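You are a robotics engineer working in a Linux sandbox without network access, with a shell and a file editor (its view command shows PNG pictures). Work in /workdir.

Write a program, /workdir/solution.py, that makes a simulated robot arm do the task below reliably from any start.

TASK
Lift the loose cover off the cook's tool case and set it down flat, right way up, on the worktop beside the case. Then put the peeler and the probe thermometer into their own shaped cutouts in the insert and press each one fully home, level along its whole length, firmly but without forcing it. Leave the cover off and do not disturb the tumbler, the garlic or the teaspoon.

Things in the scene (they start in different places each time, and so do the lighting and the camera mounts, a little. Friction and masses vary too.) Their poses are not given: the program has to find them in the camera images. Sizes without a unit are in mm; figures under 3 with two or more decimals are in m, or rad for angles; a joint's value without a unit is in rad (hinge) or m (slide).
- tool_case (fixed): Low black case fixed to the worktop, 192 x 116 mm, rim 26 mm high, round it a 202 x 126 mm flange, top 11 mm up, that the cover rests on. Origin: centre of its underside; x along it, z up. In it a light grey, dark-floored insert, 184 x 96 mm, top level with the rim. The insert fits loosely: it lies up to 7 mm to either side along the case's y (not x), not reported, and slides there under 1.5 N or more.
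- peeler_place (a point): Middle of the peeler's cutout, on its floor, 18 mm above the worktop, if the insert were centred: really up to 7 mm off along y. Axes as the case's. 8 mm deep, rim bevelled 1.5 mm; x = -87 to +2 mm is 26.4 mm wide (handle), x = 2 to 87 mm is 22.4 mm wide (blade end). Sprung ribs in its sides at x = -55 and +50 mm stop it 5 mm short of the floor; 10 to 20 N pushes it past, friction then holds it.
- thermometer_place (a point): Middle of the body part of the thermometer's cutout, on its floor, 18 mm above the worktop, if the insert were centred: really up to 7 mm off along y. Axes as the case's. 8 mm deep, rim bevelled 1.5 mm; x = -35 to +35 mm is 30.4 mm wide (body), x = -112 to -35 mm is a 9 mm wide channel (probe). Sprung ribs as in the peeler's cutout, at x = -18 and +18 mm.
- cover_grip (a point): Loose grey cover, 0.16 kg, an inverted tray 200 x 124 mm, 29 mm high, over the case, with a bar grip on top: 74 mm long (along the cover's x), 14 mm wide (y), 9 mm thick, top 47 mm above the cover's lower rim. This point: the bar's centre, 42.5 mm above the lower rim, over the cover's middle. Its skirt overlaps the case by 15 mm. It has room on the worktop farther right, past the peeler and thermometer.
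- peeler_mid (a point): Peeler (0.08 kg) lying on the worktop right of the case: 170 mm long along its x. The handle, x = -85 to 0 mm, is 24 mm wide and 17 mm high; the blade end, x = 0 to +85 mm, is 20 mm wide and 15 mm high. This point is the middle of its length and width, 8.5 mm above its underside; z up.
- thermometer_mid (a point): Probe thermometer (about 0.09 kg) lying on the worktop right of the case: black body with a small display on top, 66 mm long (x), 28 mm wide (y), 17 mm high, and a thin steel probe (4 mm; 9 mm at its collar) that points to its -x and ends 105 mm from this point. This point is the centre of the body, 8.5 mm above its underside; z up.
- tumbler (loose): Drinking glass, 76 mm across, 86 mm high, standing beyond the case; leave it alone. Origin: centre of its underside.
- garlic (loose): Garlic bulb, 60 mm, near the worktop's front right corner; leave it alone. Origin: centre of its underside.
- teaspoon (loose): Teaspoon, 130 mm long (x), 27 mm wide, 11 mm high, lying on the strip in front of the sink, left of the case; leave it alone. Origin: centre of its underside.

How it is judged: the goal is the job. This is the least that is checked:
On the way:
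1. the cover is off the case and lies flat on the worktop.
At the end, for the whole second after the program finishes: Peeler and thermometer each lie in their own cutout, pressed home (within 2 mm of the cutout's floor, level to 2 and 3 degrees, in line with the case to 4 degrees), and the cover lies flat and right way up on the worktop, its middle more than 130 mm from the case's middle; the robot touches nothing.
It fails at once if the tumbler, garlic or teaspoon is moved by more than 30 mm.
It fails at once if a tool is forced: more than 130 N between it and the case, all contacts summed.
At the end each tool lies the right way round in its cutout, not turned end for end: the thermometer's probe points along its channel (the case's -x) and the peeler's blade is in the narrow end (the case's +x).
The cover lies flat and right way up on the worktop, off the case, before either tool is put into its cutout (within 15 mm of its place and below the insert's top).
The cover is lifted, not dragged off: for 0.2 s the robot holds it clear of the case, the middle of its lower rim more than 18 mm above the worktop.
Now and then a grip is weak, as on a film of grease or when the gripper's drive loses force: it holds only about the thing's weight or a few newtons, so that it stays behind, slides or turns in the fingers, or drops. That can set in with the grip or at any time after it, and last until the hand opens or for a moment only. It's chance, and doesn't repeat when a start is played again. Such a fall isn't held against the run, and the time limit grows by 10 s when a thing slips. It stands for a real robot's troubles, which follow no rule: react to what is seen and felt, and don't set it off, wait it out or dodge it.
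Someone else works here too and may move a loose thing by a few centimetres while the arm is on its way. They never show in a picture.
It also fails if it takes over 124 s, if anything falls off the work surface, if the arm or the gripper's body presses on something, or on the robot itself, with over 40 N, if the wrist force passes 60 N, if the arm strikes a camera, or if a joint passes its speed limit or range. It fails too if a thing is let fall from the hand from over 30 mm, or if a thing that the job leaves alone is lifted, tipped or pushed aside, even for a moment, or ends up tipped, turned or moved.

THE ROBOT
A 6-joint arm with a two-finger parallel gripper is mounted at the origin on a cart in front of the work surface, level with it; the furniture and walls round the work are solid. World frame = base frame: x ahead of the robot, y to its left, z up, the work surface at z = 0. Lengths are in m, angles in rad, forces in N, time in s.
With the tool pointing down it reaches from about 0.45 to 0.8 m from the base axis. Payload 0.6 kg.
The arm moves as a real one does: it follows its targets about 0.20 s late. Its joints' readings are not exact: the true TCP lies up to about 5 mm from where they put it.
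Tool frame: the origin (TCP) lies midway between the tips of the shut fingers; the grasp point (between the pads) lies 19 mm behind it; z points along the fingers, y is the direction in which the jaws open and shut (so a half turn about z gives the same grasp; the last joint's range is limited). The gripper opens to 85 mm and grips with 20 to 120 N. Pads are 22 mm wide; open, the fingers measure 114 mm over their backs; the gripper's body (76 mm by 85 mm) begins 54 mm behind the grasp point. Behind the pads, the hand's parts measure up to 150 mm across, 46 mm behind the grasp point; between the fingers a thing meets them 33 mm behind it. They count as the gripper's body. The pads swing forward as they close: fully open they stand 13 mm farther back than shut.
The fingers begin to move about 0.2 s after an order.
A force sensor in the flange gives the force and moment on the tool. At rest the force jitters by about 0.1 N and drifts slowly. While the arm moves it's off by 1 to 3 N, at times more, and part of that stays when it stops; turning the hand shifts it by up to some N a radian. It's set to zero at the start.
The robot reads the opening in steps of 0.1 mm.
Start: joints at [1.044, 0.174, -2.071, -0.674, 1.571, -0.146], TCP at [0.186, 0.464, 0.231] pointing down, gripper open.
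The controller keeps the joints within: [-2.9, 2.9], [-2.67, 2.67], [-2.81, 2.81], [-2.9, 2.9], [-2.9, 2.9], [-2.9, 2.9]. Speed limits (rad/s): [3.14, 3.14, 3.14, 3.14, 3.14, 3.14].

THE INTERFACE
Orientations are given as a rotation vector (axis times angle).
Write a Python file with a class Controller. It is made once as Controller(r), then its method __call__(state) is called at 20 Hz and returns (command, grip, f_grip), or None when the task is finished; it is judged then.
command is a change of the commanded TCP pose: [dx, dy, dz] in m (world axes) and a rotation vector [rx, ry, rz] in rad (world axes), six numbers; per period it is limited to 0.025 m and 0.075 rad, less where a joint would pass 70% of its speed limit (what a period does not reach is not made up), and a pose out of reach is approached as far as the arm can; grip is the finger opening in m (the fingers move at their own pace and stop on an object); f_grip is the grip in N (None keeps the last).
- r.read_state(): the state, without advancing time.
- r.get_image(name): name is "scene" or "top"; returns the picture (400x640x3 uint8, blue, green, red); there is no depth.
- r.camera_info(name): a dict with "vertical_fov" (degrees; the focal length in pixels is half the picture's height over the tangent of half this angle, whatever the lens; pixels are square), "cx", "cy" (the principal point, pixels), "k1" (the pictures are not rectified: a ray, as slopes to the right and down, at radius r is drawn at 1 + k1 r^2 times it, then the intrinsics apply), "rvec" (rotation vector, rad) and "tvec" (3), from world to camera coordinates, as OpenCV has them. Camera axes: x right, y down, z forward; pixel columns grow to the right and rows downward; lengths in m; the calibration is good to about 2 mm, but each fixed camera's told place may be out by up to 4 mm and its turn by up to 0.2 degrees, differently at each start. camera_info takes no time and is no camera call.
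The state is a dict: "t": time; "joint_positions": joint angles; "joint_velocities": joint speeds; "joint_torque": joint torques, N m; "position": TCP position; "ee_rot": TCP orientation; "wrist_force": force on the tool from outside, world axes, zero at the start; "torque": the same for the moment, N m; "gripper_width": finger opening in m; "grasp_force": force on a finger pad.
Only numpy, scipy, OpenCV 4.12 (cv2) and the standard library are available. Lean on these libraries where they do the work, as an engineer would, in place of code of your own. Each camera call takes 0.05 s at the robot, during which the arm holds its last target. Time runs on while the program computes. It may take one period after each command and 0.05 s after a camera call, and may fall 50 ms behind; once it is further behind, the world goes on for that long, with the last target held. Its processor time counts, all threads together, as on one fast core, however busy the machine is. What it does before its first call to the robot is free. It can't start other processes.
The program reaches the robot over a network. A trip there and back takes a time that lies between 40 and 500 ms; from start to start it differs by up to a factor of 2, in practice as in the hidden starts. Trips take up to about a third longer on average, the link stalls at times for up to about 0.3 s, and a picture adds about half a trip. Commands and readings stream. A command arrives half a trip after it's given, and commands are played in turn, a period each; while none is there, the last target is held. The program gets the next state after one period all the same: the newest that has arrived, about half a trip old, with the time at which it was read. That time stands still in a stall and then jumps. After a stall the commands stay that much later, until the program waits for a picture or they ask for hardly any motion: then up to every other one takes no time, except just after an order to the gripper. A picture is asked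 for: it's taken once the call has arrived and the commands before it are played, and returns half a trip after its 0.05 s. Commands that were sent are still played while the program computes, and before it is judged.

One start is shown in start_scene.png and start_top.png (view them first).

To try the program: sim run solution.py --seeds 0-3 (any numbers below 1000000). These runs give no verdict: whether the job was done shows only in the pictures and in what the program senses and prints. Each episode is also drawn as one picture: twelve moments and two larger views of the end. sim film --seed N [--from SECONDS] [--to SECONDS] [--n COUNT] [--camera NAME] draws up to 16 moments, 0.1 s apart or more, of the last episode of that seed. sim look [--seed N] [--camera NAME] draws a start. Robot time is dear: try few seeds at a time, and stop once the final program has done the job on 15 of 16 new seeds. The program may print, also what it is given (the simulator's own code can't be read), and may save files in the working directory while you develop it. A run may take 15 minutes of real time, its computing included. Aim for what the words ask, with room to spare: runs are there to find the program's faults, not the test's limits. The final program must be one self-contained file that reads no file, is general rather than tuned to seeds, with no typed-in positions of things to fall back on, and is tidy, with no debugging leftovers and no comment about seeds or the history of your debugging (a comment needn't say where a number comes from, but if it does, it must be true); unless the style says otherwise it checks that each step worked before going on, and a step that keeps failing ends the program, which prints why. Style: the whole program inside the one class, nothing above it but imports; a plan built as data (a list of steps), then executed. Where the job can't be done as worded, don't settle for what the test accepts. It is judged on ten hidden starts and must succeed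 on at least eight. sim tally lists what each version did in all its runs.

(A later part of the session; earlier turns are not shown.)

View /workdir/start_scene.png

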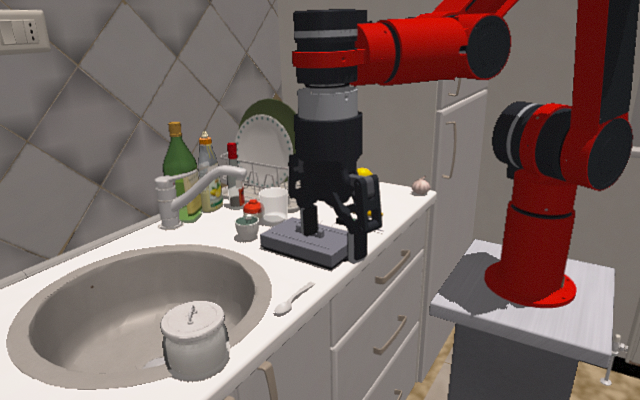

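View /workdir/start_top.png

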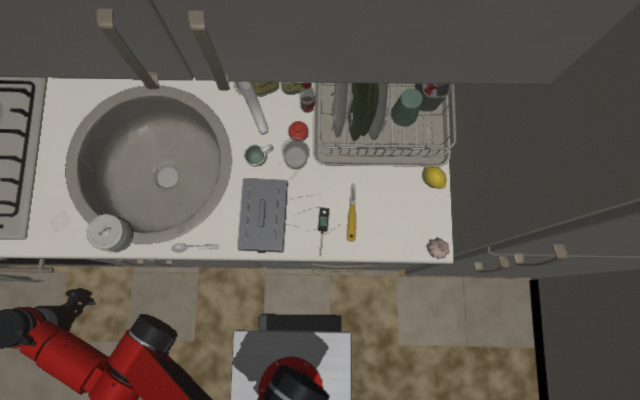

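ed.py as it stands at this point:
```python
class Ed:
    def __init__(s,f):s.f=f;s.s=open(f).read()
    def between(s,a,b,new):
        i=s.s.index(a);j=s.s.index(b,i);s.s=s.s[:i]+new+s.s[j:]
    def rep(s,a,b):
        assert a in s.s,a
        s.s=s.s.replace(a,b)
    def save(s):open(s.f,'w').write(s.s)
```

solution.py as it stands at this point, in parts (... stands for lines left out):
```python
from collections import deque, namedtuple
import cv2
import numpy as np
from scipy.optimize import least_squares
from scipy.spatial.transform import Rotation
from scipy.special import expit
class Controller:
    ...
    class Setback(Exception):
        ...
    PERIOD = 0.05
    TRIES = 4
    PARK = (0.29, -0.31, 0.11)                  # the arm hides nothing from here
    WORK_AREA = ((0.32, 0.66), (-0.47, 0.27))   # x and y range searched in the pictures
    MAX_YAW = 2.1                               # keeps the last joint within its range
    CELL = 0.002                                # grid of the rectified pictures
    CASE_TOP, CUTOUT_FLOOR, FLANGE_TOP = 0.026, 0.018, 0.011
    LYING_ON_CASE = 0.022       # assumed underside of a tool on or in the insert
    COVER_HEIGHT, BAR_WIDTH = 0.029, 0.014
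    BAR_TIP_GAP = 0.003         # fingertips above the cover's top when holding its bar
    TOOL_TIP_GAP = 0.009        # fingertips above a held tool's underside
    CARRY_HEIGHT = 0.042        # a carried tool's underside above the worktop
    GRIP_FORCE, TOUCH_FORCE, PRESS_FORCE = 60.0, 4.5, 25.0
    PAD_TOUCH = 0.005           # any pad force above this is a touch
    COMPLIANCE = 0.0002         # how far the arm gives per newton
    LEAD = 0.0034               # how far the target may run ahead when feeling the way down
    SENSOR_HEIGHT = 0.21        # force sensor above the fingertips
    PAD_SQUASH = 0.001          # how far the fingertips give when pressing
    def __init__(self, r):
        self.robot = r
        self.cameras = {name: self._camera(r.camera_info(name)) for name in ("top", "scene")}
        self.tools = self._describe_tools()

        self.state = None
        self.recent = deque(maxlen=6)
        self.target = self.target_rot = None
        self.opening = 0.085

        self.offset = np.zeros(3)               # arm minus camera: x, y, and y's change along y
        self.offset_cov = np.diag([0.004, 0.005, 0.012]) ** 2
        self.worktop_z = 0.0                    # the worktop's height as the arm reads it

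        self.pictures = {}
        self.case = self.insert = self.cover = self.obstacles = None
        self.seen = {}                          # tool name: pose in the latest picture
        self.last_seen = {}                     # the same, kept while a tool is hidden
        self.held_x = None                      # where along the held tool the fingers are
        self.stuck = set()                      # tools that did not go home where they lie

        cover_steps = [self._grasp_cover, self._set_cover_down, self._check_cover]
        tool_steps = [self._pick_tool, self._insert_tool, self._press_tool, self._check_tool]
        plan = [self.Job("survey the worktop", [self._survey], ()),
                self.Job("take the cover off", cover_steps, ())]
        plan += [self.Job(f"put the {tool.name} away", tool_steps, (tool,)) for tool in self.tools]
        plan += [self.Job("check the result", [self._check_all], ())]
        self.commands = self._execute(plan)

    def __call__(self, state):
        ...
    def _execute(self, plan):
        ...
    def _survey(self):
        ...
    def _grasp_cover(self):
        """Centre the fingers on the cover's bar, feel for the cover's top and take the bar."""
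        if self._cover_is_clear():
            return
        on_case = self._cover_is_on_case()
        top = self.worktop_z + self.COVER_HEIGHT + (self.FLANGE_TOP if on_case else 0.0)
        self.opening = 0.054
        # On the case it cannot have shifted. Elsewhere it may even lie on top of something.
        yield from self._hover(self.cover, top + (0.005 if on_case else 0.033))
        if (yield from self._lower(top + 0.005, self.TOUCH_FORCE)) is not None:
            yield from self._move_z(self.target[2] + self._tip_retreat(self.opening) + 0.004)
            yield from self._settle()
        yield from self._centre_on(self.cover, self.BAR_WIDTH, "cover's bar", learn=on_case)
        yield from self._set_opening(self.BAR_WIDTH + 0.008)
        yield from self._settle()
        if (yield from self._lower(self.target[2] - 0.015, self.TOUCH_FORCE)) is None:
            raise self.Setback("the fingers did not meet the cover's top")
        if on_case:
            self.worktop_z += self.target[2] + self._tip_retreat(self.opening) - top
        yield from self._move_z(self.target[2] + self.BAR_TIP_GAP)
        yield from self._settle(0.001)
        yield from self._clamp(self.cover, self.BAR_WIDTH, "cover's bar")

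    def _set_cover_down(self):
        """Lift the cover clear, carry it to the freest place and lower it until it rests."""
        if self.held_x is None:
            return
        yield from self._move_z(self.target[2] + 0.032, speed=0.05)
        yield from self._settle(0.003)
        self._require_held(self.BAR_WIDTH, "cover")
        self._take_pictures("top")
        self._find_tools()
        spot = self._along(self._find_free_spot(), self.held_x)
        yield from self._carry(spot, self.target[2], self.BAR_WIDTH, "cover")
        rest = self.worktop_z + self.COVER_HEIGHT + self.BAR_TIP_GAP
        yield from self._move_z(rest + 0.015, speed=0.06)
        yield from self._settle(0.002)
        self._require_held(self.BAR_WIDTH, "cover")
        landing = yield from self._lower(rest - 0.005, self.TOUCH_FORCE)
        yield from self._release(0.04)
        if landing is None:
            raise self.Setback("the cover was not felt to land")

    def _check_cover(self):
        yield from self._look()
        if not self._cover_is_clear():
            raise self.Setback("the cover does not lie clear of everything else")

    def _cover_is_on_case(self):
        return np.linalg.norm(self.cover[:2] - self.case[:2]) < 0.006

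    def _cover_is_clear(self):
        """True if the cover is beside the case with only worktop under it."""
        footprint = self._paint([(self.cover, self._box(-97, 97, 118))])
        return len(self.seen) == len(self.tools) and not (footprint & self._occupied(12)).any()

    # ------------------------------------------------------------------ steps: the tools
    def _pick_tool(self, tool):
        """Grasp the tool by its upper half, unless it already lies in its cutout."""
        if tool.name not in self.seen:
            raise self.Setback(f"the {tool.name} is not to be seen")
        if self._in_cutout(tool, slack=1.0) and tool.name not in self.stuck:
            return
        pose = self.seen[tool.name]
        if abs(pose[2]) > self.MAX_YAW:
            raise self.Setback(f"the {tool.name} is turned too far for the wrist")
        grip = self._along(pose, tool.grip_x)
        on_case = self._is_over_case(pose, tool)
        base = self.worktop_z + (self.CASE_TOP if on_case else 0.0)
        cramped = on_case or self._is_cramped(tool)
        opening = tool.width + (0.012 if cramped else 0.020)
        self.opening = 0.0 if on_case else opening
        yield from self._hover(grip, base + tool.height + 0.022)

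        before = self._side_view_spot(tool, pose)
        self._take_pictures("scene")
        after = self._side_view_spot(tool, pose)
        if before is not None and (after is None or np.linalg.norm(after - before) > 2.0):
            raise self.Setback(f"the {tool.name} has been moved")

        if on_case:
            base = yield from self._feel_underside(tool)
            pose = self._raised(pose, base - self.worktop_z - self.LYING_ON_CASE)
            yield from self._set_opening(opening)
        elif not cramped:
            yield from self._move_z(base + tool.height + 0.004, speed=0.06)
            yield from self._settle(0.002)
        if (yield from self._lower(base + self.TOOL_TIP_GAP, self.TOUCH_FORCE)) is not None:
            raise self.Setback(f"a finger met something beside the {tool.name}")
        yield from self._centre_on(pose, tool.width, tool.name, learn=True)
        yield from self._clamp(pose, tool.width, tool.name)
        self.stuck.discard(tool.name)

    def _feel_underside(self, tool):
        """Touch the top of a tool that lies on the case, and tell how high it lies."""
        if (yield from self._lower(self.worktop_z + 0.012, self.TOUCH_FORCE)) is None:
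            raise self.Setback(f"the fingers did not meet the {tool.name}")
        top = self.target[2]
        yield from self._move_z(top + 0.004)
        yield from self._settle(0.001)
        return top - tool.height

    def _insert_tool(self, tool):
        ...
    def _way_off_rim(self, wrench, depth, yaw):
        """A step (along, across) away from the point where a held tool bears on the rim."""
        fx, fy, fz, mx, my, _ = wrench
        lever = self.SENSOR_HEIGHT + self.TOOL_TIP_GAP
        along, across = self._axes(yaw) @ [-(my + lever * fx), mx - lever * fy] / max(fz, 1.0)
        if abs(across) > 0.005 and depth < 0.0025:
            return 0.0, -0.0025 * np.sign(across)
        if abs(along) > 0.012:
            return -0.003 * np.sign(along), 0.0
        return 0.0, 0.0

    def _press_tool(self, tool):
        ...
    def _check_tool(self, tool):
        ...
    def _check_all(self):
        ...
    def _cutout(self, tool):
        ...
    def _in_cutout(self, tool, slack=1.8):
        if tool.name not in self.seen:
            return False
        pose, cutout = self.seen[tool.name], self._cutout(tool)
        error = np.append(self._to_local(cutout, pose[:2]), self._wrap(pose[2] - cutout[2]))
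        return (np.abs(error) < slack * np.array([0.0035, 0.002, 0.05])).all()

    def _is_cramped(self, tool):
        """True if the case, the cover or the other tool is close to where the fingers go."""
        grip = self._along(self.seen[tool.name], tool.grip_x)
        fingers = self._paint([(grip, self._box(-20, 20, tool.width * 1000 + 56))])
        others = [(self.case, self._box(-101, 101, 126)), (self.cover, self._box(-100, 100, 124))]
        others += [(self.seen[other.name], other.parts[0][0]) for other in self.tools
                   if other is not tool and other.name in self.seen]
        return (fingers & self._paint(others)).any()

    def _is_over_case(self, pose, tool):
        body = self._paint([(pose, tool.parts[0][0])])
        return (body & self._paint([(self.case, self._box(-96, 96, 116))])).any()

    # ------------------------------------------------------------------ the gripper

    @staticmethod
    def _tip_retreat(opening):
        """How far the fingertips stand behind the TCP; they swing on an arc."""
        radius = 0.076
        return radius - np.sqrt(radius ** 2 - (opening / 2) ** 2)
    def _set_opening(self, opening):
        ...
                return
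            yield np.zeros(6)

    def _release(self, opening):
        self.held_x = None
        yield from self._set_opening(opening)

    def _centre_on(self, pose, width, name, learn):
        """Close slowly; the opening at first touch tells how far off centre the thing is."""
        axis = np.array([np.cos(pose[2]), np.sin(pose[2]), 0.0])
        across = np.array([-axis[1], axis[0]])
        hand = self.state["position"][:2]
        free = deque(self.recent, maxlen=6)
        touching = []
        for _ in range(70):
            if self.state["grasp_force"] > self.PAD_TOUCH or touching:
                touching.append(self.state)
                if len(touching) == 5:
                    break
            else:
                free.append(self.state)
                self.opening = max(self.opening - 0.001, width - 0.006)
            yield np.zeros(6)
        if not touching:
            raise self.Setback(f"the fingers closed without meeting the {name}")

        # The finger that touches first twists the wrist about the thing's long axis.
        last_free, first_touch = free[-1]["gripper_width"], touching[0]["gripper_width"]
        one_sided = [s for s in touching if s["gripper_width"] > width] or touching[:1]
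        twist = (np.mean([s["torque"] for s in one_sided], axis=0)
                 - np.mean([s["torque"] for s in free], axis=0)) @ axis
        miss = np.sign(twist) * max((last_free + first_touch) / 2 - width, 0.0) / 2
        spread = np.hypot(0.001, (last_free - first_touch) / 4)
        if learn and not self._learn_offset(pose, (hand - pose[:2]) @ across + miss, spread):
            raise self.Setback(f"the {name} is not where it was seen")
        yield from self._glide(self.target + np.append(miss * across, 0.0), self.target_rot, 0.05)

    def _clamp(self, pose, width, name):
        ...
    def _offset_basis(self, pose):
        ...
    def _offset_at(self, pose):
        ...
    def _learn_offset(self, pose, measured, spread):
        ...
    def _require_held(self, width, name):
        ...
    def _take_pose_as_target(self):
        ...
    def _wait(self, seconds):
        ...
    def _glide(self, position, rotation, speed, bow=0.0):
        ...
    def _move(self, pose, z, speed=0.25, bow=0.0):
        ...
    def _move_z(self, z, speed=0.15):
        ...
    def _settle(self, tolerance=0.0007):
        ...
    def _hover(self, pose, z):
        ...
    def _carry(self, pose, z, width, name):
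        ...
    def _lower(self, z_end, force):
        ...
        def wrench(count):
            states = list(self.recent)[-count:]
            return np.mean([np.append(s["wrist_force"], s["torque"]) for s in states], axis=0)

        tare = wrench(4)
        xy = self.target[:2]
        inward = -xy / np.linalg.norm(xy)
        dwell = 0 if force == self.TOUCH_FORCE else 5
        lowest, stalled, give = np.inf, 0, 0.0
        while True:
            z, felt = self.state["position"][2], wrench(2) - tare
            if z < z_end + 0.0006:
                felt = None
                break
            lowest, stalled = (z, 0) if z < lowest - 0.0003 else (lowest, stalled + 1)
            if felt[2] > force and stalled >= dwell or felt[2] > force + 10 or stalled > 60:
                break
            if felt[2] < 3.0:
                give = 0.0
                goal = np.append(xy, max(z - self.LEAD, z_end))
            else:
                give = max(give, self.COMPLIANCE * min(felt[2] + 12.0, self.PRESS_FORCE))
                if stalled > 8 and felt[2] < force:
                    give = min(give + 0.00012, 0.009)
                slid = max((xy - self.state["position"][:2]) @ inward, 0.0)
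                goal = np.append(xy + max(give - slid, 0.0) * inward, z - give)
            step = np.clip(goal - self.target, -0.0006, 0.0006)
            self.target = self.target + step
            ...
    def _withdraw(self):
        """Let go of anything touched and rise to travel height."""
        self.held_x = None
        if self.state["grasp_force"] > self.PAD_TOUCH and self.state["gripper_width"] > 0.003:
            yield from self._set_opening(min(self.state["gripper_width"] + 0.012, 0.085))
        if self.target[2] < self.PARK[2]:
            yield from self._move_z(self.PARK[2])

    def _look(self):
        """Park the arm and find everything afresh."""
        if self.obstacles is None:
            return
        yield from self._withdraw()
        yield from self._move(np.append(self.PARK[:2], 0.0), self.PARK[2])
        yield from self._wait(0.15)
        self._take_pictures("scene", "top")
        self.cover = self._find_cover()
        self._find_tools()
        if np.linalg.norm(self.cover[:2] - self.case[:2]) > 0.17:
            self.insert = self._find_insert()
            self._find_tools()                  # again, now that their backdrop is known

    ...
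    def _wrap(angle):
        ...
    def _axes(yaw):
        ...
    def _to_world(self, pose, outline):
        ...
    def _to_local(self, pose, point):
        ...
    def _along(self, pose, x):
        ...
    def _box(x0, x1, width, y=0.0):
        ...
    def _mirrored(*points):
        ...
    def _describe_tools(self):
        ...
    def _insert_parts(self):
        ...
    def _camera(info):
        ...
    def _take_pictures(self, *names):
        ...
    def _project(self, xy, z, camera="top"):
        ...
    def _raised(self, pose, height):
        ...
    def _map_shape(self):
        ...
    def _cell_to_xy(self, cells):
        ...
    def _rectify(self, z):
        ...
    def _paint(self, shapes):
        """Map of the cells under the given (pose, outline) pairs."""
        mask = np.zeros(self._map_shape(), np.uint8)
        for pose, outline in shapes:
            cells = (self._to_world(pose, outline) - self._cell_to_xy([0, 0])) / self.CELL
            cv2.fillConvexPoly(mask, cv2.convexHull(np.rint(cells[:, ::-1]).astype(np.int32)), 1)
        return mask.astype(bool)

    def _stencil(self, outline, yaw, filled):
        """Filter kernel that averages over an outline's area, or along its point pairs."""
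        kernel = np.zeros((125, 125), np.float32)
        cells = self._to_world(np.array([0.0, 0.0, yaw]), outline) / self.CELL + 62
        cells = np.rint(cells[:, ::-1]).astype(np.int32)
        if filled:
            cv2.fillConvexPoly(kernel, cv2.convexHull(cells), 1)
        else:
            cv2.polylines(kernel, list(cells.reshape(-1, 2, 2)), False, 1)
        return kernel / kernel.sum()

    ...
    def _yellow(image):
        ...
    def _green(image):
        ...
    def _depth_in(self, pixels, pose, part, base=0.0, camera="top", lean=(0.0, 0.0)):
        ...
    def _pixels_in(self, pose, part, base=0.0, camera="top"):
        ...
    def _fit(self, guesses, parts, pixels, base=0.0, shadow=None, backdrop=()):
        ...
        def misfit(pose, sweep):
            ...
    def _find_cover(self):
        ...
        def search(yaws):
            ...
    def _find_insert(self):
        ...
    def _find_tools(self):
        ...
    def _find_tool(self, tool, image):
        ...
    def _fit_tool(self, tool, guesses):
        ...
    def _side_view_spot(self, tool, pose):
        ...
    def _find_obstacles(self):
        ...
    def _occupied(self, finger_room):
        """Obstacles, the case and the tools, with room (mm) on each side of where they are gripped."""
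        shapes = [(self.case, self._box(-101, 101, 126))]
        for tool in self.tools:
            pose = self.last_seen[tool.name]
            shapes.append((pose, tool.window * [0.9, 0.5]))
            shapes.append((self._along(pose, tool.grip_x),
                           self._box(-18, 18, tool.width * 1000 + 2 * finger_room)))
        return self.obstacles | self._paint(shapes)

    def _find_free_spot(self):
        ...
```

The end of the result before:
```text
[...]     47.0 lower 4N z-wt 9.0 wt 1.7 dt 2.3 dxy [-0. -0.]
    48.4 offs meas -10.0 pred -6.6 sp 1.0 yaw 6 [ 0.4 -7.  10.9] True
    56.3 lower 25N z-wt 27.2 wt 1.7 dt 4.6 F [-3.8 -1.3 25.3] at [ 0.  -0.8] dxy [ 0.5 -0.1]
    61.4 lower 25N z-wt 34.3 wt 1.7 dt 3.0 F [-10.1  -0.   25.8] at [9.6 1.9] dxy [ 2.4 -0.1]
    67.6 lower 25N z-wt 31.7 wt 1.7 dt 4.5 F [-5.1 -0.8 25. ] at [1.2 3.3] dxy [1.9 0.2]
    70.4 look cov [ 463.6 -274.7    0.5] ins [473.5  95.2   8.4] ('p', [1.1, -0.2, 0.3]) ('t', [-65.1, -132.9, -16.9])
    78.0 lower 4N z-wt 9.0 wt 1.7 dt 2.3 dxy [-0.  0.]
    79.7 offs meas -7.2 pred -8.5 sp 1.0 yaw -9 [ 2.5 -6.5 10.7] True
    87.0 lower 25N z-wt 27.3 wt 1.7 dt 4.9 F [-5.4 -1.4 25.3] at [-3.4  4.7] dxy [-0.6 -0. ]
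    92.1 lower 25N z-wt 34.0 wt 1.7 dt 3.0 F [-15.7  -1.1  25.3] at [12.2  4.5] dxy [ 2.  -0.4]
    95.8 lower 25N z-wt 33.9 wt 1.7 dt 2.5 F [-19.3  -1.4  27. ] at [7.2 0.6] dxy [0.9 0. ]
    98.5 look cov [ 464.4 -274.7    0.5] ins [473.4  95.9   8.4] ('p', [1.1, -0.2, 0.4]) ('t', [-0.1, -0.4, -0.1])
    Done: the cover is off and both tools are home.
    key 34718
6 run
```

```bash
cd /workdir; python3 - <<'E'
from ed import Ed
e=Ed('solution.py');rep,between=e.rep,e.between
between('        on_case = self._cover_is_on_case()','        yield from self._set_opening(self.BAR_WIDTH','''        on_case = np.linalg.norm(self.cover[:2] - self.case[:2]) < 0.006
        top = self.worktop_z + self.COVER_HEIGHT + (self.FLANGE_TOP if on_case else 0.0)
        highest = self.worktop_z + self.COVER_HEIGHT + self.CASE_TOP    # if dropped on the case
        self.opening = 0.054
        yield from self._hover(self.cover, (highest if self.cover_lifted else top) + 0.005)
        if (yield from self._lower(top + 0.005, self.TOUCH_FORCE)) is not None:
            on_case = False                     # it rests on top of something
            yield from self._move_z(self.target[2] + self._tip_retreat(self.opening) + 0.004)
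            yield from self._settle()
        yield from self._centre_on(self.cover, self.BAR_WIDTH, "cover's bar", lies_flat=on_case)
''')
between('    def _cover_is_on_case','    def _cover_is_clear','')
rep('''        yield from self._move_z(self.target[2] + 0.032, speed=0.05)''','''        self.cover_lifted = True
        yield from self._move_z(self.target[2] + 0.032, speed=0.05)''')
rep('''        yield from self._release(0.04)
''','''        if self.target[2] > rest + 0.002:       # askew in the fingers: bed it down
            yield from self._settle()
            yield from self._lower(rest - 0.002, 3 * self.TOUCH_FORCE)
        yield from self._release(0.04)
''')
rep('''        self.held_x = None                      # where''','''        self.cover_lifted = False
        self.pinching = False                   # the fingers may have hold of something
        self.held_x = None                      # where''')
rep("where along the held tool the","where along the held thing the")
rep("tool.name, learn=True)","tool.name, lies_flat=not on_case)")
rep("def _centre_on(self, pose, width, name, learn):","def _centre_on(self, pose, width, name, lies_flat):")
rep('''        touching = []
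''','''        touching = []
        self.pinching = True
''')
between('        spread = np.hypot(0.001','            raise self.Setback(f"the {name} is not where','''        spread = np.hypot(0.001 if lies_flat else 0.004, (last_free - first_touch) / 4)
        if not self._learn_offset(pose, (hand - pose[:2]) @ across + miss, spread):
''')
rep('''        self.held_x = None
        yield from self._set_opening(opening)''','''        self.pinching, self.held_x = False, None
        yield from self._set_opening(opening)''')
between('        self.held_x = None\n        if self.state["grasp_force"]','        if self.target[2] < self.PARK[2]:','''        if self.pinching:
            yield from self._release(min(self.state["gripper_width"] + 0.012, 0.085))
''')
rep('''            return -0.003 * np.sign(along), 0.0
        return 0.0, 0.0''','''            return -0.003 * np.sign(along), 0.0
        if depth < 0.0015:                      # under the fingers: the handle's shoulder
            return -0.003, 0.0
        return 0.0, 0.0''')
rep('''            step = np.clip(goal - self.target, -0.0006, 0.0006)
''','''            step = goal - self.target
            step /= max(np.linalg.norm(step) / 0.0008, 1.0)
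''')
rep('''        if np.linalg.norm(self.cover[:2] - self.case[:2]) > 0.17:''','''        if not self._overlap([self._cover_shape()], [self._case_shape()]):''')
between('    def _is_cramped','    # ------------------------------------------------------------------ the gripper','''    def _is_cramped(self, tool):
        """True if the case, the cover or the other tool is close to where the fingers go."""
        others = [(self.seen[other.name], other.parts[0][0]) for other in self.tools
                  if other is not tool and other.name in self.seen]
        return self._overlap([self._finger_shape(tool, 28)],
                             others + [self._case_shape(), self._cover_shape()])

    def _is_over_case(self, pose, tool):
        return self._overlap([(pose, tool.parts[0][0])], [self._case_shape(inset=5)])

''')
rep('''    def _stencil(''','''    def _overlap(self, these, those):
        return (self._paint(these) & self._paint(those)).any()

    def _case_shape(self, inset=0):
        return self.case, self._box(inset - 101, 101 - inset, 126 - 2 * inset)

    def _cover_shape(self, inset=0):
        return self.cover, self._box(inset - 100, 100 - inset, 124 - 2 * inset)

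    def _finger_shape(self, tool, room):
        """The area where the tool is gripped, with this much room (mm) on each side."""
        grip = self._along(self.last_seen[tool.name], tool.grip_x)
        return grip, self._box(-18, 18, tool.width * 1000 + 2 * room)

    def _stencil(''')
rep("footprint = self._paint([(self.cover, self._box(-97, 97, 118))])","footprint = self._paint([self._cover_shape(inset=3)])")
between('        """Obstacles, the case and the tools','        return self.obstacles | ','''        """Map of the obstacles, the case and the tools, with room (mm) for the fingers."""
        shapes = [self._case_shape()]
        for tool in self.tools:
            shapes.append((self.last_seen[tool.name], tool.window * [0.9, 0.5]))
            shapes.append(self._finger_shape(tool, finger_room))
''')
rep('''        if (yield from self._lower(self.worktop_z + 0.012''','''        yield from self._move_z(self.worktop_z + self.CASE_TOP + tool.height + 0.011, speed=0.06)
        yield from self._settle(0.002)
        if (yield from self._lower(self.worktop_z + 0.012''')
e.save()
E
cat solution.py; awk 'length>100' solution.py
```

```text
from collections import deque, namedtuple

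import cv2
import numpy as np
from scipy.optimize import least_squares
from scipy.spatial.transform import Rotation
from scipy.special import expit


class Controller:
    """Takes the cover off the tool case and presses both tools into their cutouts.

    Things are found by fitting painted shapes to the top camera's picture. Camera and
    arm disagree by some millimetres; that offset is measured by touch at each grasp.
    A pose is (x, y, yaw) as the top camera sees it. Outlines are in mm, all else in SI.
    Whatever takes time is a generator that yields one command per period.
    """

    class Setback(Exception):
        """A step did not work. The hand holds nothing up, so the job can start again."""

    Job = namedtuple("Job", "name steps args")
    Tool = namedtuple("Tool", "name width height grip_x presses cutout colour patch window parts")

    PERIOD = 0.05
    TRIES = 4
    PARK = (0.29, -0.31, 0.11)                  # the arm hides nothing from here
    WORK_AREA = ((0.32, 0.66), (-0.47, 0.27))   # x and y range searched in the pictures
    MAX_YAW = 2.1                               # keeps the last joint within its range
    CELL = 0.002                                # grid of the rectified pictures

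    CASE_TOP, CUTOUT_FLOOR, FLANGE_TOP = 0.026, 0.018, 0.011
    LYING_ON_CASE = 0.022       # assumed underside of a tool on or in the insert
    COVER_HEIGHT, BAR_WIDTH = 0.029, 0.014
    BAR_TIP_GAP = 0.003         # fingertips above the cover's top when holding its bar
    TOOL_TIP_GAP = 0.009        # fingertips above a held tool's underside
    CARRY_HEIGHT = 0.042        # a carried tool's underside above the worktop

    GRIP_FORCE, TOUCH_FORCE, PRESS_FORCE = 60.0, 4.5, 25.0
    PAD_TOUCH = 0.005           # any pad force above this is a touch
    COMPLIANCE = 0.0002         # how far the arm gives per newton
    LEAD = 0.0034               # how far the target may run ahead when feeling the way down
    SENSOR_HEIGHT = 0.21        # force sensor above the fingertips
    PAD_SQUASH = 0.001          # how far the fingertips give when pressing

    def __init__(self, r):
        self.robot = r
        self.cameras = {name: self._camera(r.camera_info(name)) for name in ("top", "scene")}
        self.tools = self._describe_tools()

        self.state = None
        self.recent = deque(maxlen=6)
        self.target = self.target_rot = None
        self.opening = 0.085

        self.offset = np.zeros(3)               # arm minus camera: x, y, and y's change along y
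        self.offset_cov = np.diag([0.004, 0.005, 0.012]) ** 2
        self.worktop_z = 0.0                    # the worktop's height as the arm reads it

        self.pictures = {}
        self.case = self.insert = self.cover = self.obstacles = None
        self.seen = {}                          # tool name: pose in the latest picture
        self.last_seen = {}                     # the same, kept while a tool is hidden
        self.cover_lifted = False
        self.pinching = False                   # the fingers may have hold of something
        self.held_x = None                      # where along the held thing the fingers are
        self.stuck = set()                      # tools that did not go home where they lie

        cover_steps = [self._grasp_cover, self._set_cover_down, self._check_cover]
        tool_steps = [self._pick_tool, self._insert_tool, self._press_tool, self._check_tool]
        plan = [self.Job("survey the worktop", [self._survey], ()),
                self.Job("take the cover off", cover_steps, ())]
        plan += [self.Job(f"put the {tool.name} away", tool_steps, (tool,)) for tool in self.tools]
        plan += [self.Job("check the result", [self._check_all], ())]
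        self.commands = self._execute(plan)

    def __call__(self, state):
        self.state = state
        if not self.recent or state["t"] > self.recent[-1]["t"]:
            self.recent.append(state)
        if self.target is None:
            self._take_pose_as_target()
        command = next(self.commands, None)
        return None if command is None else (command, self.opening, self.GRIP_FORCE)

    def _execute(self, plan):
        for job in plan:
            for attempt in range(1, self.TRIES + 1):
                try:
                    if attempt > 1:
                        yield from self._look()
                    for step in job.steps:
                        yield from step(*job.args)
                    break
                except self.Setback as why:
                    print(f"{self.state['t']:.1f} s: try {attempt} to {job.name} failed: {why}")
                    yield from self._withdraw()
            else:
                print(f"Stopping: could not {job.name} in {self.TRIES} tries.")
                return
        print("Done: the cover is off and both tools are home.")

    # ------------------------------------------------------------------ steps: the cover

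    def _survey(self):
        """Find the covered case and what stands round it."""
        yield from self._wait(self.PERIOD)
        self._take_pictures("top")
        self.case = self.cover = self._find_cover()
        self._find_tools()
        if len(self.seen) < len(self.tools):
            raise self.Setback("a tool is not to be seen")
        self.obstacles = self._find_obstacles()
        yield from self._move(self.case, self.PARK[2])
        if not (yield from self._settle()):     # the start pose is not quite the arm's target
            self._take_pose_as_target()

    def _grasp_cover(self):
        """Centre the fingers on the cover's bar, feel for the cover's top and take the bar."""
        if self._cover_is_clear():
            return
        on_case = np.linalg.norm(self.cover[:2] - self.case[:2]) < 0.006
        top = self.worktop_z + self.COVER_HEIGHT + (self.FLANGE_TOP if on_case else 0.0)
        highest = self.worktop_z + self.COVER_HEIGHT + self.CASE_TOP    # if dropped on the case
        self.opening = 0.054
        yield from self._hover(self.cover, (highest if self.cover_lifted else top) + 0.005)
        if (yield from self._lower(top + 0.005, self.TOUCH_FORCE)) is not None:
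            on_case = False                     # it rests on top of something
            yield from self._move_z(self.target[2] + self._tip_retreat(self.opening) + 0.004)
            yield from self._settle()
        yield from self._centre_on(self.cover, self.BAR_WIDTH, "cover's bar", lies_flat=on_case)
        yield from self._set_opening(self.BAR_WIDTH + 0.008)
        yield from self._settle()
        if (yield from self._lower(self.target[2] - 0.015, self.TOUCH_FORCE)) is None:
            raise self.Setback("the fingers did not meet the cover's top")
        if on_case:
            self.worktop_z += self.target[2] + self._tip_retreat(self.opening) - top
        yield from self._move_z(self.target[2] + self.BAR_TIP_GAP)
        yield from self._settle(0.001)
        yield from self._clamp(self.cover, self.BAR_WIDTH, "cover's bar")

    def _set_cover_down(self):
        """Lift the cover clear, carry it to the freest place and lower it until it rests."""
        if self.held_x is None:
            return
        self.cover_lifted = True
        yield from self._move_z(self.target[2] + 0.032, speed=0.05)
        yield from self._settle(0.003)
        self._require_held(self.BAR_WIDTH, "cover")
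        self._take_pictures("top")
        self._find_tools()
        spot = self._along(self._find_free_spot(), self.held_x)
        yield from self._carry(spot, self.target[2], self.BAR_WIDTH, "cover")
        rest = self.worktop_z + self.COVER_HEIGHT + self.BAR_TIP_GAP
        yield from self._move_z(rest + 0.015, speed=0.06)
        yield from self._settle(0.002)
        self._require_held(self.BAR_WIDTH, "cover")
        landing = yield from self._lower(rest - 0.005, self.TOUCH_FORCE)
        if self.target[2] > rest + 0.002:       # askew in the fingers: bed it down
            yield from self._settle()
            yield from self._lower(rest - 0.002, 3 * self.TOUCH_FORCE)
        yield from self._release(0.04)
        if landing is None:
            raise self.Setback("the cover was not felt to land")

    def _check_cover(self):
        yield from self._look()
        if not self._cover_is_clear():
            raise self.Setback("the cover does not lie clear of everything else")

    def _cover_is_clear(self):
        """True if the cover is beside the case with only worktop under it."""
        footprint = self._paint([self._cover_shape(inset=3)])
        return len(self.seen) == len(self.tools) and not (footprint & self._occupied(12)).any()

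    # ------------------------------------------------------------------ steps: the tools

    def _pick_tool(self, tool):
        """Grasp the tool by its upper half, unless it already lies in its cutout."""
        if tool.name not in self.seen:
            raise self.Setback(f"the {tool.name} is not to be seen")
        if self._in_cutout(tool, slack=1.0) and tool.name not in self.stuck:
            return
        pose = self.seen[tool.name]
        if abs(pose[2]) > self.MAX_YAW:
            raise self.Setback(f"the {tool.name} is turned too far for the wrist")
        grip = self._along(pose, tool.grip_x)
        on_case = self._is_over_case(pose, tool)
        base = self.worktop_z + (self.CASE_TOP if on_case else 0.0)
        cramped = on_case or self._is_cramped(tool)
        opening = tool.width + (0.012 if cramped else 0.020)
        self.opening = 0.0 if on_case else opening
        yield from self._hover(grip, base + tool.height + 0.022)

        before = self._side_view_spot(tool, pose)
        self._take_pictures("scene")
        after = self._side_view_spot(tool, pose)
        if before is not None and (after is None or np.linalg.norm(after - before) > 2.0):
            raise self.Setback(f"the {tool.name} has been moved")

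        if on_case:
            base = yield from self._feel_underside(tool)
            pose = self._raised(pose, base - self.worktop_z - self.LYING_ON_CASE)
            yield from self._set_opening(opening)
        elif not cramped:
            yield from self._move_z(base + tool.height + 0.004, speed=0.06)
            yield from self._settle(0.002)
        if (yield from self._lower(base + self.TOOL_TIP_GAP, self.TOUCH_FORCE)) is not None:
            raise self.Setback(f"a finger met something beside the {tool.name}")
        yield from self._centre_on(pose, tool.width, tool.name, lies_flat=not on_case)
        yield from self._clamp(pose, tool.width, tool.name)
        self.stuck.discard(tool.name)

    def _feel_underside(self, tool):
        """Touch the top of a tool that lies on the case, and tell how high it lies."""
        yield from self._move_z(self.worktop_z + self.CASE_TOP + tool.height + 0.011, speed=0.06)
        yield from self._settle(0.002)
        if (yield from self._lower(self.worktop_z + 0.012, self.TOUCH_FORCE)) is None:
            raise self.Setback(f"the fingers did not meet the {tool.name}")
        top = self.target[2]
        yield from self._move_z(top + 0.004)
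        yield from self._settle(0.001)
        return top - tool.height

    def _insert_tool(self, tool):
        """Carry the tool over its cutout, push it in and let go."""
        if self.held_x is None:
            return
        gap = self.worktop_z + self.TOOL_TIP_GAP
        height = max(gap + self.CARRY_HEIGHT, self.target[2] + 0.015)
        yield from self._move_z(height, speed=0.08)
        cutout = self._cutout(tool)
        yield from self._carry(self._along(cutout, self.held_x), height, tool.width, tool.name)
        yield from self._move_z(gap + self.CASE_TOP + 0.007, speed=0.05)
        for tries_left in (2, 1, 0):
            yield from self._settle()
            self._require_held(tool.width, tool.name)
            felt = yield from self._lower(gap + self.CUTOUT_FLOOR - 0.002, self.PRESS_FORCE)
            depth = gap + self.CASE_TOP - self.target[2]
            if felt is None or depth > 0.006 or not tries_left:
                break
            dx, dy = self._way_off_rim(felt, depth, cutout[2])
            if dx == dy == 0:
                break
            self.held_x += dx
            self.offset[:2] += dy * self._axes(cutout[2])[1]
            yield from self._move_z(gap + self.CASE_TOP + 0.004, speed=0.03)
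            yield from self._move(self._along(cutout, self.held_x), self.target[2], speed=0.02)
            yield from self._wait(0.3)
        yield from self._release(tool.width + 0.008)
        if depth < 0.0025:
            raise self.Setback(f"the {tool.name} did not enter its cutout")

    def _way_off_rim(self, wrench, depth, yaw):
        """A step (along, across) away from the point where a held tool bears on the rim."""
        fx, fy, fz, mx, my, _ = wrench
        lever = self.SENSOR_HEIGHT + self.TOOL_TIP_GAP
        along, across = self._axes(yaw) @ [-(my + lever * fx), mx - lever * fy] / max(fz, 1.0)
        if abs(across) > 0.005 and depth < 0.0025:
            return 0.0, -0.0025 * np.sign(across)
        if abs(along) > 0.012:
            return -0.003 * np.sign(along), 0.0
        if depth < 0.0015:                      # under the fingers: the handle's shoulder
            return -0.003, 0.0
        return 0.0, 0.0

    def _press_tool(self, tool):
        """Press on the tool over each pair of ribs, and feel that it is down on the floor."""
        clear = self.worktop_z + self.CASE_TOP + tool.height + 0.002
        presses = list(tool.presses)
        for turn, (x, height) in enumerate(presses):
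            point = self._along(self._cutout(tool), x)
            if self.target[2] < self.PARK[2] - 0.01:
                yield from self._move_z(clear, speed=0.06)
                yield from self._move(point, clear)
                self.opening = 0.0
                yield from self._settle(0.002)
            else:
                self.opening = 0.0
                yield from self._hover(point, clear + 0.003)
            yield from self._set_opening(0.0)
            home = self.worktop_z + self.CUTOUT_FLOOR + height - self.PAD_SQUASH
            felt = yield from self._lower(home - 0.004, self.PRESS_FORCE)
            above = self.target[2] - home
            if felt is not None and above < 0.0015:
                clear = home + 0.008
            elif turn == 0 and 0 < above < 0.0065:
                presses.append((x, height))     # it may give once the other end is down
            else:
                self.stuck.add(tool.name)
                raise self.Setback(f"the {tool.name} is {above * 1000:+.1f} mm from home")

    def _check_tool(self, tool):
        yield from self._look()
        if not self._in_cutout(tool):
            raise self.Setback(f"the {tool.name} is not seen in its cutout")

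    def _check_all(self):
        yield from self._settle(0.002)
        for tool in self.tools:
            if not self._in_cutout(tool):
< truncated lines 302-608 >
        """The true pose of a thing that is this much higher than was assumed in finding it."""
        rvec, tvec = self.cameras["top"][:2]
        eye = -Rotation.from_rotvec(rvec).inv().apply(tvec)
        return pose + np.append((eye[:2] - pose[:2]) * height / eye[2], 0.0)

    def _map_shape(self):
        return tuple(round((high - low) / self.CELL) for low, high in self.WORK_AREA)

    def _cell_to_xy(self, cells):
        return np.array(self.WORK_AREA)[:, 0] + np.asarray(cells) * self.CELL

    def _rectify(self, z):
        """The top picture as a map of the plane at height z: rows along x, columns along y."""
        rows, columns = self._map_shape()
        coarse = np.mgrid[-5.5:rows + 10:10, -5.5:columns + 10:10]
        pixels = self._project(self._cell_to_xy(coarse.reshape(2, -1).T), z)
        lookup = cv2.resize(pixels.reshape(*coarse.shape[1:], 2).astype(np.float32), None,
                            fx=10, fy=10)[10:10 + rows, 10:10 + columns]
        return cv2.remap(self.pictures["top"], lookup, None, cv2.INTER_CUBIC)

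    def _paint(self, shapes):
        """Map of the cells under the given (pose, outline) pairs."""
        mask = np.zeros(self._map_shape(), np.uint8)
        for pose, outline in shapes:
            cells = (self._to_world(pose, outline) - self._cell_to_xy([0, 0])) / self.CELL
            cv2.fillConvexPoly(mask, cv2.convexHull(np.rint(cells[:, ::-1]).astype(np.int32)), 1)
        return mask.astype(bool)

    def _overlap(self, these, those):
        return (self._paint(these) & self._paint(those)).any()

    def _case_shape(self, inset=0):
        return self.case, self._box(inset - 101, 101 - inset, 126 - 2 * inset)

    def _cover_shape(self, inset=0):
        return self.cover, self._box(inset - 100, 100 - inset, 124 - 2 * inset)

    def _finger_shape(self, tool, room):
        """The area where the tool is gripped, with this much room (mm) on each side."""
        grip = self._along(self.last_seen[tool.name], tool.grip_x)
        return grip, self._box(-18, 18, tool.width * 1000 + 2 * room)

    def _stencil(self, outline, yaw, filled):
        """Filter kernel that averages over an outline's area, or along its point pairs."""
        kernel = np.zeros((125, 125), np.float32)
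        cells = self._to_world(np.array([0.0, 0.0, yaw]), outline) / self.CELL + 62
        cells = np.rint(cells[:, ::-1]).astype(np.int32)
        if filled:
            cv2.fillConvexPoly(kernel, cv2.convexHull(cells), 1)
        else:
            cv2.polylines(kernel, list(cells.reshape(-1, 2, 2)), False, 1)
        return kernel / kernel.sum()

    @staticmethod
    def _yellow(image):
        blue, green, red = np.moveaxis(image.astype(np.float32), -1, 0)
        return (np.minimum(red, green) - blue) / (red + 20) > 0.28

    @staticmethod
    def _green(image):
        blue, green, red = np.moveaxis(image.astype(np.float32), -1, 0)
        return (green - np.maximum(red, blue)) / (green + 20) > 0.12

    # ------------------------------------------------------------------ shape fitting

    def _depth_in(self, pixels, pose, part, base=0.0, camera="top", lean=(0.0, 0.0)):
        """How deep each pixel lies inside the picture of a convex part (negative: outside)."""
        outline, bottom, top = part
        xy = self._to_world(pose, outline)
        z = base + np.repeat([bottom, top], len(xy)) / 1000
        corners = self._project(np.vstack([xy, xy + lean]), z, camera)
        hull = corners[cv2.convexHull(corners.astype(np.float32), returnPoints=False)[:, 0]]
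        edges = np.roll(hull, -1, axis=0) - hull
        inward = edges[:, ::-1] * [-1, 1] / (np.linalg.norm(edges, axis=1)[:, None] + 1e-12)
        return (inward @ pixels.T - (hull * inward).sum(axis=1)[:, None]).min(axis=0)

    def _pixels_in(self, pose, part, base=0.0, camera="top"):
        xy = self._to_world(pose, part[0])
        corners = np.vstack([self._project(xy, base + z / 1000, camera) for z in part[1:]])
        mask = np.zeros(self.pictures[camera].shape[:2], np.uint8)
        cv2.fillConvexPoly(mask, cv2.convexHull(np.rint(corners).astype(np.int32)), 1)
        return np.argwhere(mask)[:, ::-1]

    def _fit(self, guesses, parts, pixels, base=0.0, shadow=None, backdrop=()):
        """Refine the best of the guessed poses so that the parts explain the pixels.

        Each part takes the flat colour that suits it best. The shadow is an outline swept
        over the worktop by an unknown amount; the backdrop holds (pose, part) pairs that stay.
        Returns the pose and the share of the pixels' variance left unexplained.
        """
        colours = self.pictures["top"][pixels[:, 1], pixels[:, 0]].astype(float)
        fixed = [self._depth_in(pixels, pose, part) for pose, part in backdrop]
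        fixed = [depth for depth in fixed if depth.max() > 0]

        def misfit(pose, sweep):
            depths = list(fixed)
            if shadow is not None:
                depths.append(self._depth_in(pixels, pose, (shadow, 0, 0), lean=sweep))
            depths += [self._depth_in(pixels, pose, part, base) for part in parts]
            shares, uncovered = [], np.ones(len(pixels))
            for depth in reversed(depths):
                shares.append(uncovered * expit(depth / 0.33))
                uncovered = uncovered - shares[-1]
            shares = np.array(shares + [uncovered])
            paints = np.linalg.solve(shares @ shares.T + 1e-3 * np.eye(len(shares)),
                                     shares @ colours)
            return (shares.T @ paints - colours).ravel()

        sweep = np.zeros(2)
        start = min(guesses, key=lambda pose: np.abs(misfit(pose, sweep)).sum())
        if shadow is not None:
            sweep = min((length * self._axes(angle)[0] for length in (0.004, 0.012)
                         for angle in np.arange(6) * np.pi / 3),
                        key=lambda sweep: np.abs(misfit(start, sweep)).sum())
        units = np.array([0.001, 0.001, 0.01])
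        result = least_squares(lambda v: misfit(start + v[:3] * units, sweep + v[3:] * 0.001),
                               np.zeros(5), x_scale=3.0, loss="soft_l1", f_scale=10, ftol=1e-3,
                               max_nfev=15)
        return start + result.x[:3] * units, np.mean(result.fun ** 2) / colours.var(axis=0).mean()

    # ------------------------------------------------------------------ finding things

    def _find_cover(self):
        """Search for a plain grey rectangle of the cover's size, then fit its outline."""
        image = np.log(self._rectify(0.035).astype(np.float32) + 15)
        image = cv2.GaussianBlur(image, (0, 0), 0.8)
        slope_x, slope_y = (cv2.Sobel(image, -1, *order, scale=1 / 8) for order in ((0, 1), (1, 0)))
        slope = np.linalg.norm(np.dstack([slope_x, slope_y]), axis=2)
        brightness = image.mean(axis=2)
        bare = brightness > np.percentile(brightness, 75) - 0.08
        unlike_cover = slope / (slope + 0.1) + 0.5 * bare.astype(np.float32)
        xx, xy, yy = ((a * b).sum(axis=2) for a, b in
                      ((slope_x, slope_x), (slope_x, slope_y), (slope_y, slope_y)))
        ends = self._box(-100, 100, 120)
        sides = self._box(-98, 98, 124)[[0, 2, 1, 3]]

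        def search(yaws):
            found = []
            for yaw in yaws:
                c, s = float(np.cos(yaw)), float(np.sin(yaw))
                along = np.sqrt(np.abs(c * c * xx + 2 * c * s * xy + s * s * yy))
                lead = along - np.sqrt(np.abs(xx + yy - along ** 2))
                edge = lead / (np.abs(lead) + 0.05)
                layers = [(np.maximum(edge, 0), ends, False, 0.4),
                          (np.maximum(-edge, 0), sides, False, 0.6),
                          (unlike_cover, self._box(-88, 88, 100), True, -1.0)]
                score = sum(weight * cv2.filter2D(layer, -1, self._stencil(shape, yaw, filled),
                                                  borderType=cv2.BORDER_CONSTANT)
                            for layer, shape, filled, weight in layers)
                cell = np.unravel_index(score.argmax(), score.shape)
                found.append((score[cell], *self._cell_to_xy(cell), yaw))
            return max(found)

        best = search(np.radians(np.arange(-15, 16, 3)))
        if best[0] < 0.45:
            best = search(np.radians(np.arange(-90, 90, 3)))
        if best[0] < 0.25:
            raise self.Setback("the cover is not to be seen")
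        guess = np.array(best[1:])

        on_case = self.case is None or np.linalg.norm(guess[:2] - self.case[:2]) < 0.008
        outline = self._box(-100, 100, 124)
        parts = [(outline, 0, 29), (self._box(-100, -99, 124), 0, 29), (outline, 29, 29)]
        if on_case:
            parts.insert(0, (self._box(-101, 101, 126), -11, 0))
        base = self.FLANGE_TOP if on_case else 0.0
        pixels = self._pixels_in(guess, (self._box(-112, 112, 148), 0, 29), base)
        pixels = pixels[self._depth_in(pixels, guess, (self._box(-88, 88, 100), 29, 29), base) < 0]
        return self._fit([guess], parts, pixels, base, shadow=outline)[0]

    def _find_insert(self):
        """Fit the insert; once it is known, it can only have slid sideways."""
        known = self.case if self.insert is None else self.insert
        sideways = np.append(self._axes(known[2])[1], 0.0)
        guesses = [known + sideways * shift for shift in np.arange(-0.010, 0.011, 0.002)]
        pose = known
        for _ in range(2):
            pixels = self._pixels_in(pose, (self._box(-93.5, 93.5, 99), 26, 26))
            for tool in self.tools:
                if tool.name in self.seen:
                    body = (tool.window * [0.92, 0.7], 0, 17)
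                    hidden = self._depth_in(pixels, self.seen[tool.name], body, self.CUTOUT_FLOOR)
                    pixels = pixels[hidden < 0]
            pose, unexplained = self._fit(guesses, self._insert_parts(), pixels)
            guesses = [pose]
        if unexplained > 0.6:
            raise self.Setback("the insert is not to be seen")
        return pose if self.insert is None else known + sideways * (sideways @ (pose - known))

    def _find_tools(self):
        image = self._rectify(0.015)
        poses = {tool.name: self._find_tool(tool, image) for tool in self.tools}
        self.seen = {name: pose for name, pose in poses.items() if pose is not None}
        self.last_seen.update(self.seen)

    def _find_tool(self, tool, image):
        """Find the tool's coloured patch, then fit its whole shape; None if it is not there."""
        patch_x, (shortest, longest), turns = tool.patch
        _, labels = cv2.connectedComponents(tool.colour(image).astype(np.uint8))
        fits = []
        for label in 1 + np.flatnonzero(np.bincount(labels.ravel())[1:] > 30):
            blob = labels == label
            points = self._cell_to_xy(np.argwhere(blob))
            variances, directions = np.linalg.eigh(np.cov(points.T))
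            width, length = np.sqrt(12 * np.abs(variances))
            is_clutter = self.obstacles is not None and self.obstacles[blob].all()
            if width < 0.03 and shortest < length < longest and not is_clutter:
                yaw = np.arctan2(directions[1, 1], directions[0, 1])
                guesses = [self._along(np.append(points.mean(axis=0), yaw + turn), -patch_x)
                           for turn in np.arange(turns) * 2 * np.pi / turns]
                fits.append(self._fit_tool(tool, guesses))
        pose, unexplained = min(fits, key=lambda fit: fit[1], default=(None, 1.0))
        return pose if unexplained < 0.55 else None

    def _fit_tool(self, tool, guesses):
        """Choose the direction from the tool's body alone, then fit all of it with its shadow."""
        backdrop = [(self.cover, (self._box(-100, 100, 124), 0, 29)),
                    (self.case, (self._box(-101, 101, 126), 0, 11))]
        if self.insert is not None:
            backdrop += [(self.insert, part) for part in self._insert_parts()]
        body = tool.parts[0][0]
        on_case = self._is_over_case(guesses[0], tool)
        base = self.LYING_ON_CASE if on_case else 0.0
        guesses = [self._raised(guess, base) for guess in guesses]

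        bodies = np.vstack([self._to_world(guess, body * [1.1, 1.4]) for guess in guesses])
        pixels = self._pixels_in(np.zeros(3), (bodies * 1000, 8, 8), base)
        pose, _ = self._fit(guesses, tool.parts, pixels, base, None, backdrop)
        pixels = self._pixels_in(pose, (tool.window, 8, 8), base)
        shadow = None if on_case else body
        pose, unexplained = self._fit([pose], tool.parts, pixels, base, shadow, backdrop)
        return np.append(pose[:2], self._wrap(pose[2])), unexplained

    def _side_view_spot(self, tool, pose):
        """Centre of the tool's colour near the pose in the scene camera's picture, or None."""
        base = self.CASE_TOP if self._is_over_case(pose, tool) else 0.0
        pixels = self._pixels_in(pose, (tool.window, -5, 27), base, "scene")
        coloured = tool.colour(self.pictures["scene"][pixels[:, 1], pixels[:, 0]])
        return pixels[coloured].mean(axis=0) if coloured.sum() >= 4 else None

    def _find_obstacles(self):
        """Map of what is not bare worktop, less the cover and the tools, which may move."""
        image = cv2.medianBlur(self._rectify(0.02), 5).astype(np.float32)
        beside = self._paint([(self.case * [1, 1, 0], self._box(-80, 80, 300, -250))])
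        worktop = np.median(image[beside], axis=0)
        movable = [(self.cover, self._box(-105, 105, 190))]
        movable += [(self.seen[tool.name], tool.window * [1.1, 1.2]) for tool in self.tools]
        obstacles = (np.abs(image / worktop - 1).max(axis=2) > 0.2) & ~self._paint(movable)
        obstacles[[0, -1]] = obstacles[:, [0, -1]] = True
        return obstacles

    def _occupied(self, finger_room):
        """Map of the obstacles, the case and the tools, with room (mm) for the fingers."""
        shapes = [self._case_shape()]
        for tool in self.tools:
            shapes.append((self.last_seen[tool.name], tool.window * [0.9, 0.5]))
            shapes.append(self._finger_shape(tool, finger_room))
        return self.obstacles | self._paint(shapes)

    def _find_free_spot(self):
        """The pose right of the case where the cover is farthest from everything."""
        occupied = self._occupied(25).astype(np.float32)
        spots = []
        for yaw in np.radians([0, -5, 5, -10, 10]):
            stencil = self._stencil(self._box(-100, 100, 124), yaw, True)
            overlap = cv2.filter2D(occupied, -1, stencil)
            room = cv2.distanceTransform((overlap < 1e-4).astype(np.uint8), cv2.DIST_L2, 5)
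            merit = room + cv2.blur(room, (1, 25)) - 1000 * overlap
            cell = np.unravel_index(merit.argmax(), merit.shape)
            spots.append((merit[cell] - 5 * abs(yaw), *self._cell_to_xy(cell), yaw))
        return np.array(max(spots)[1:])
```

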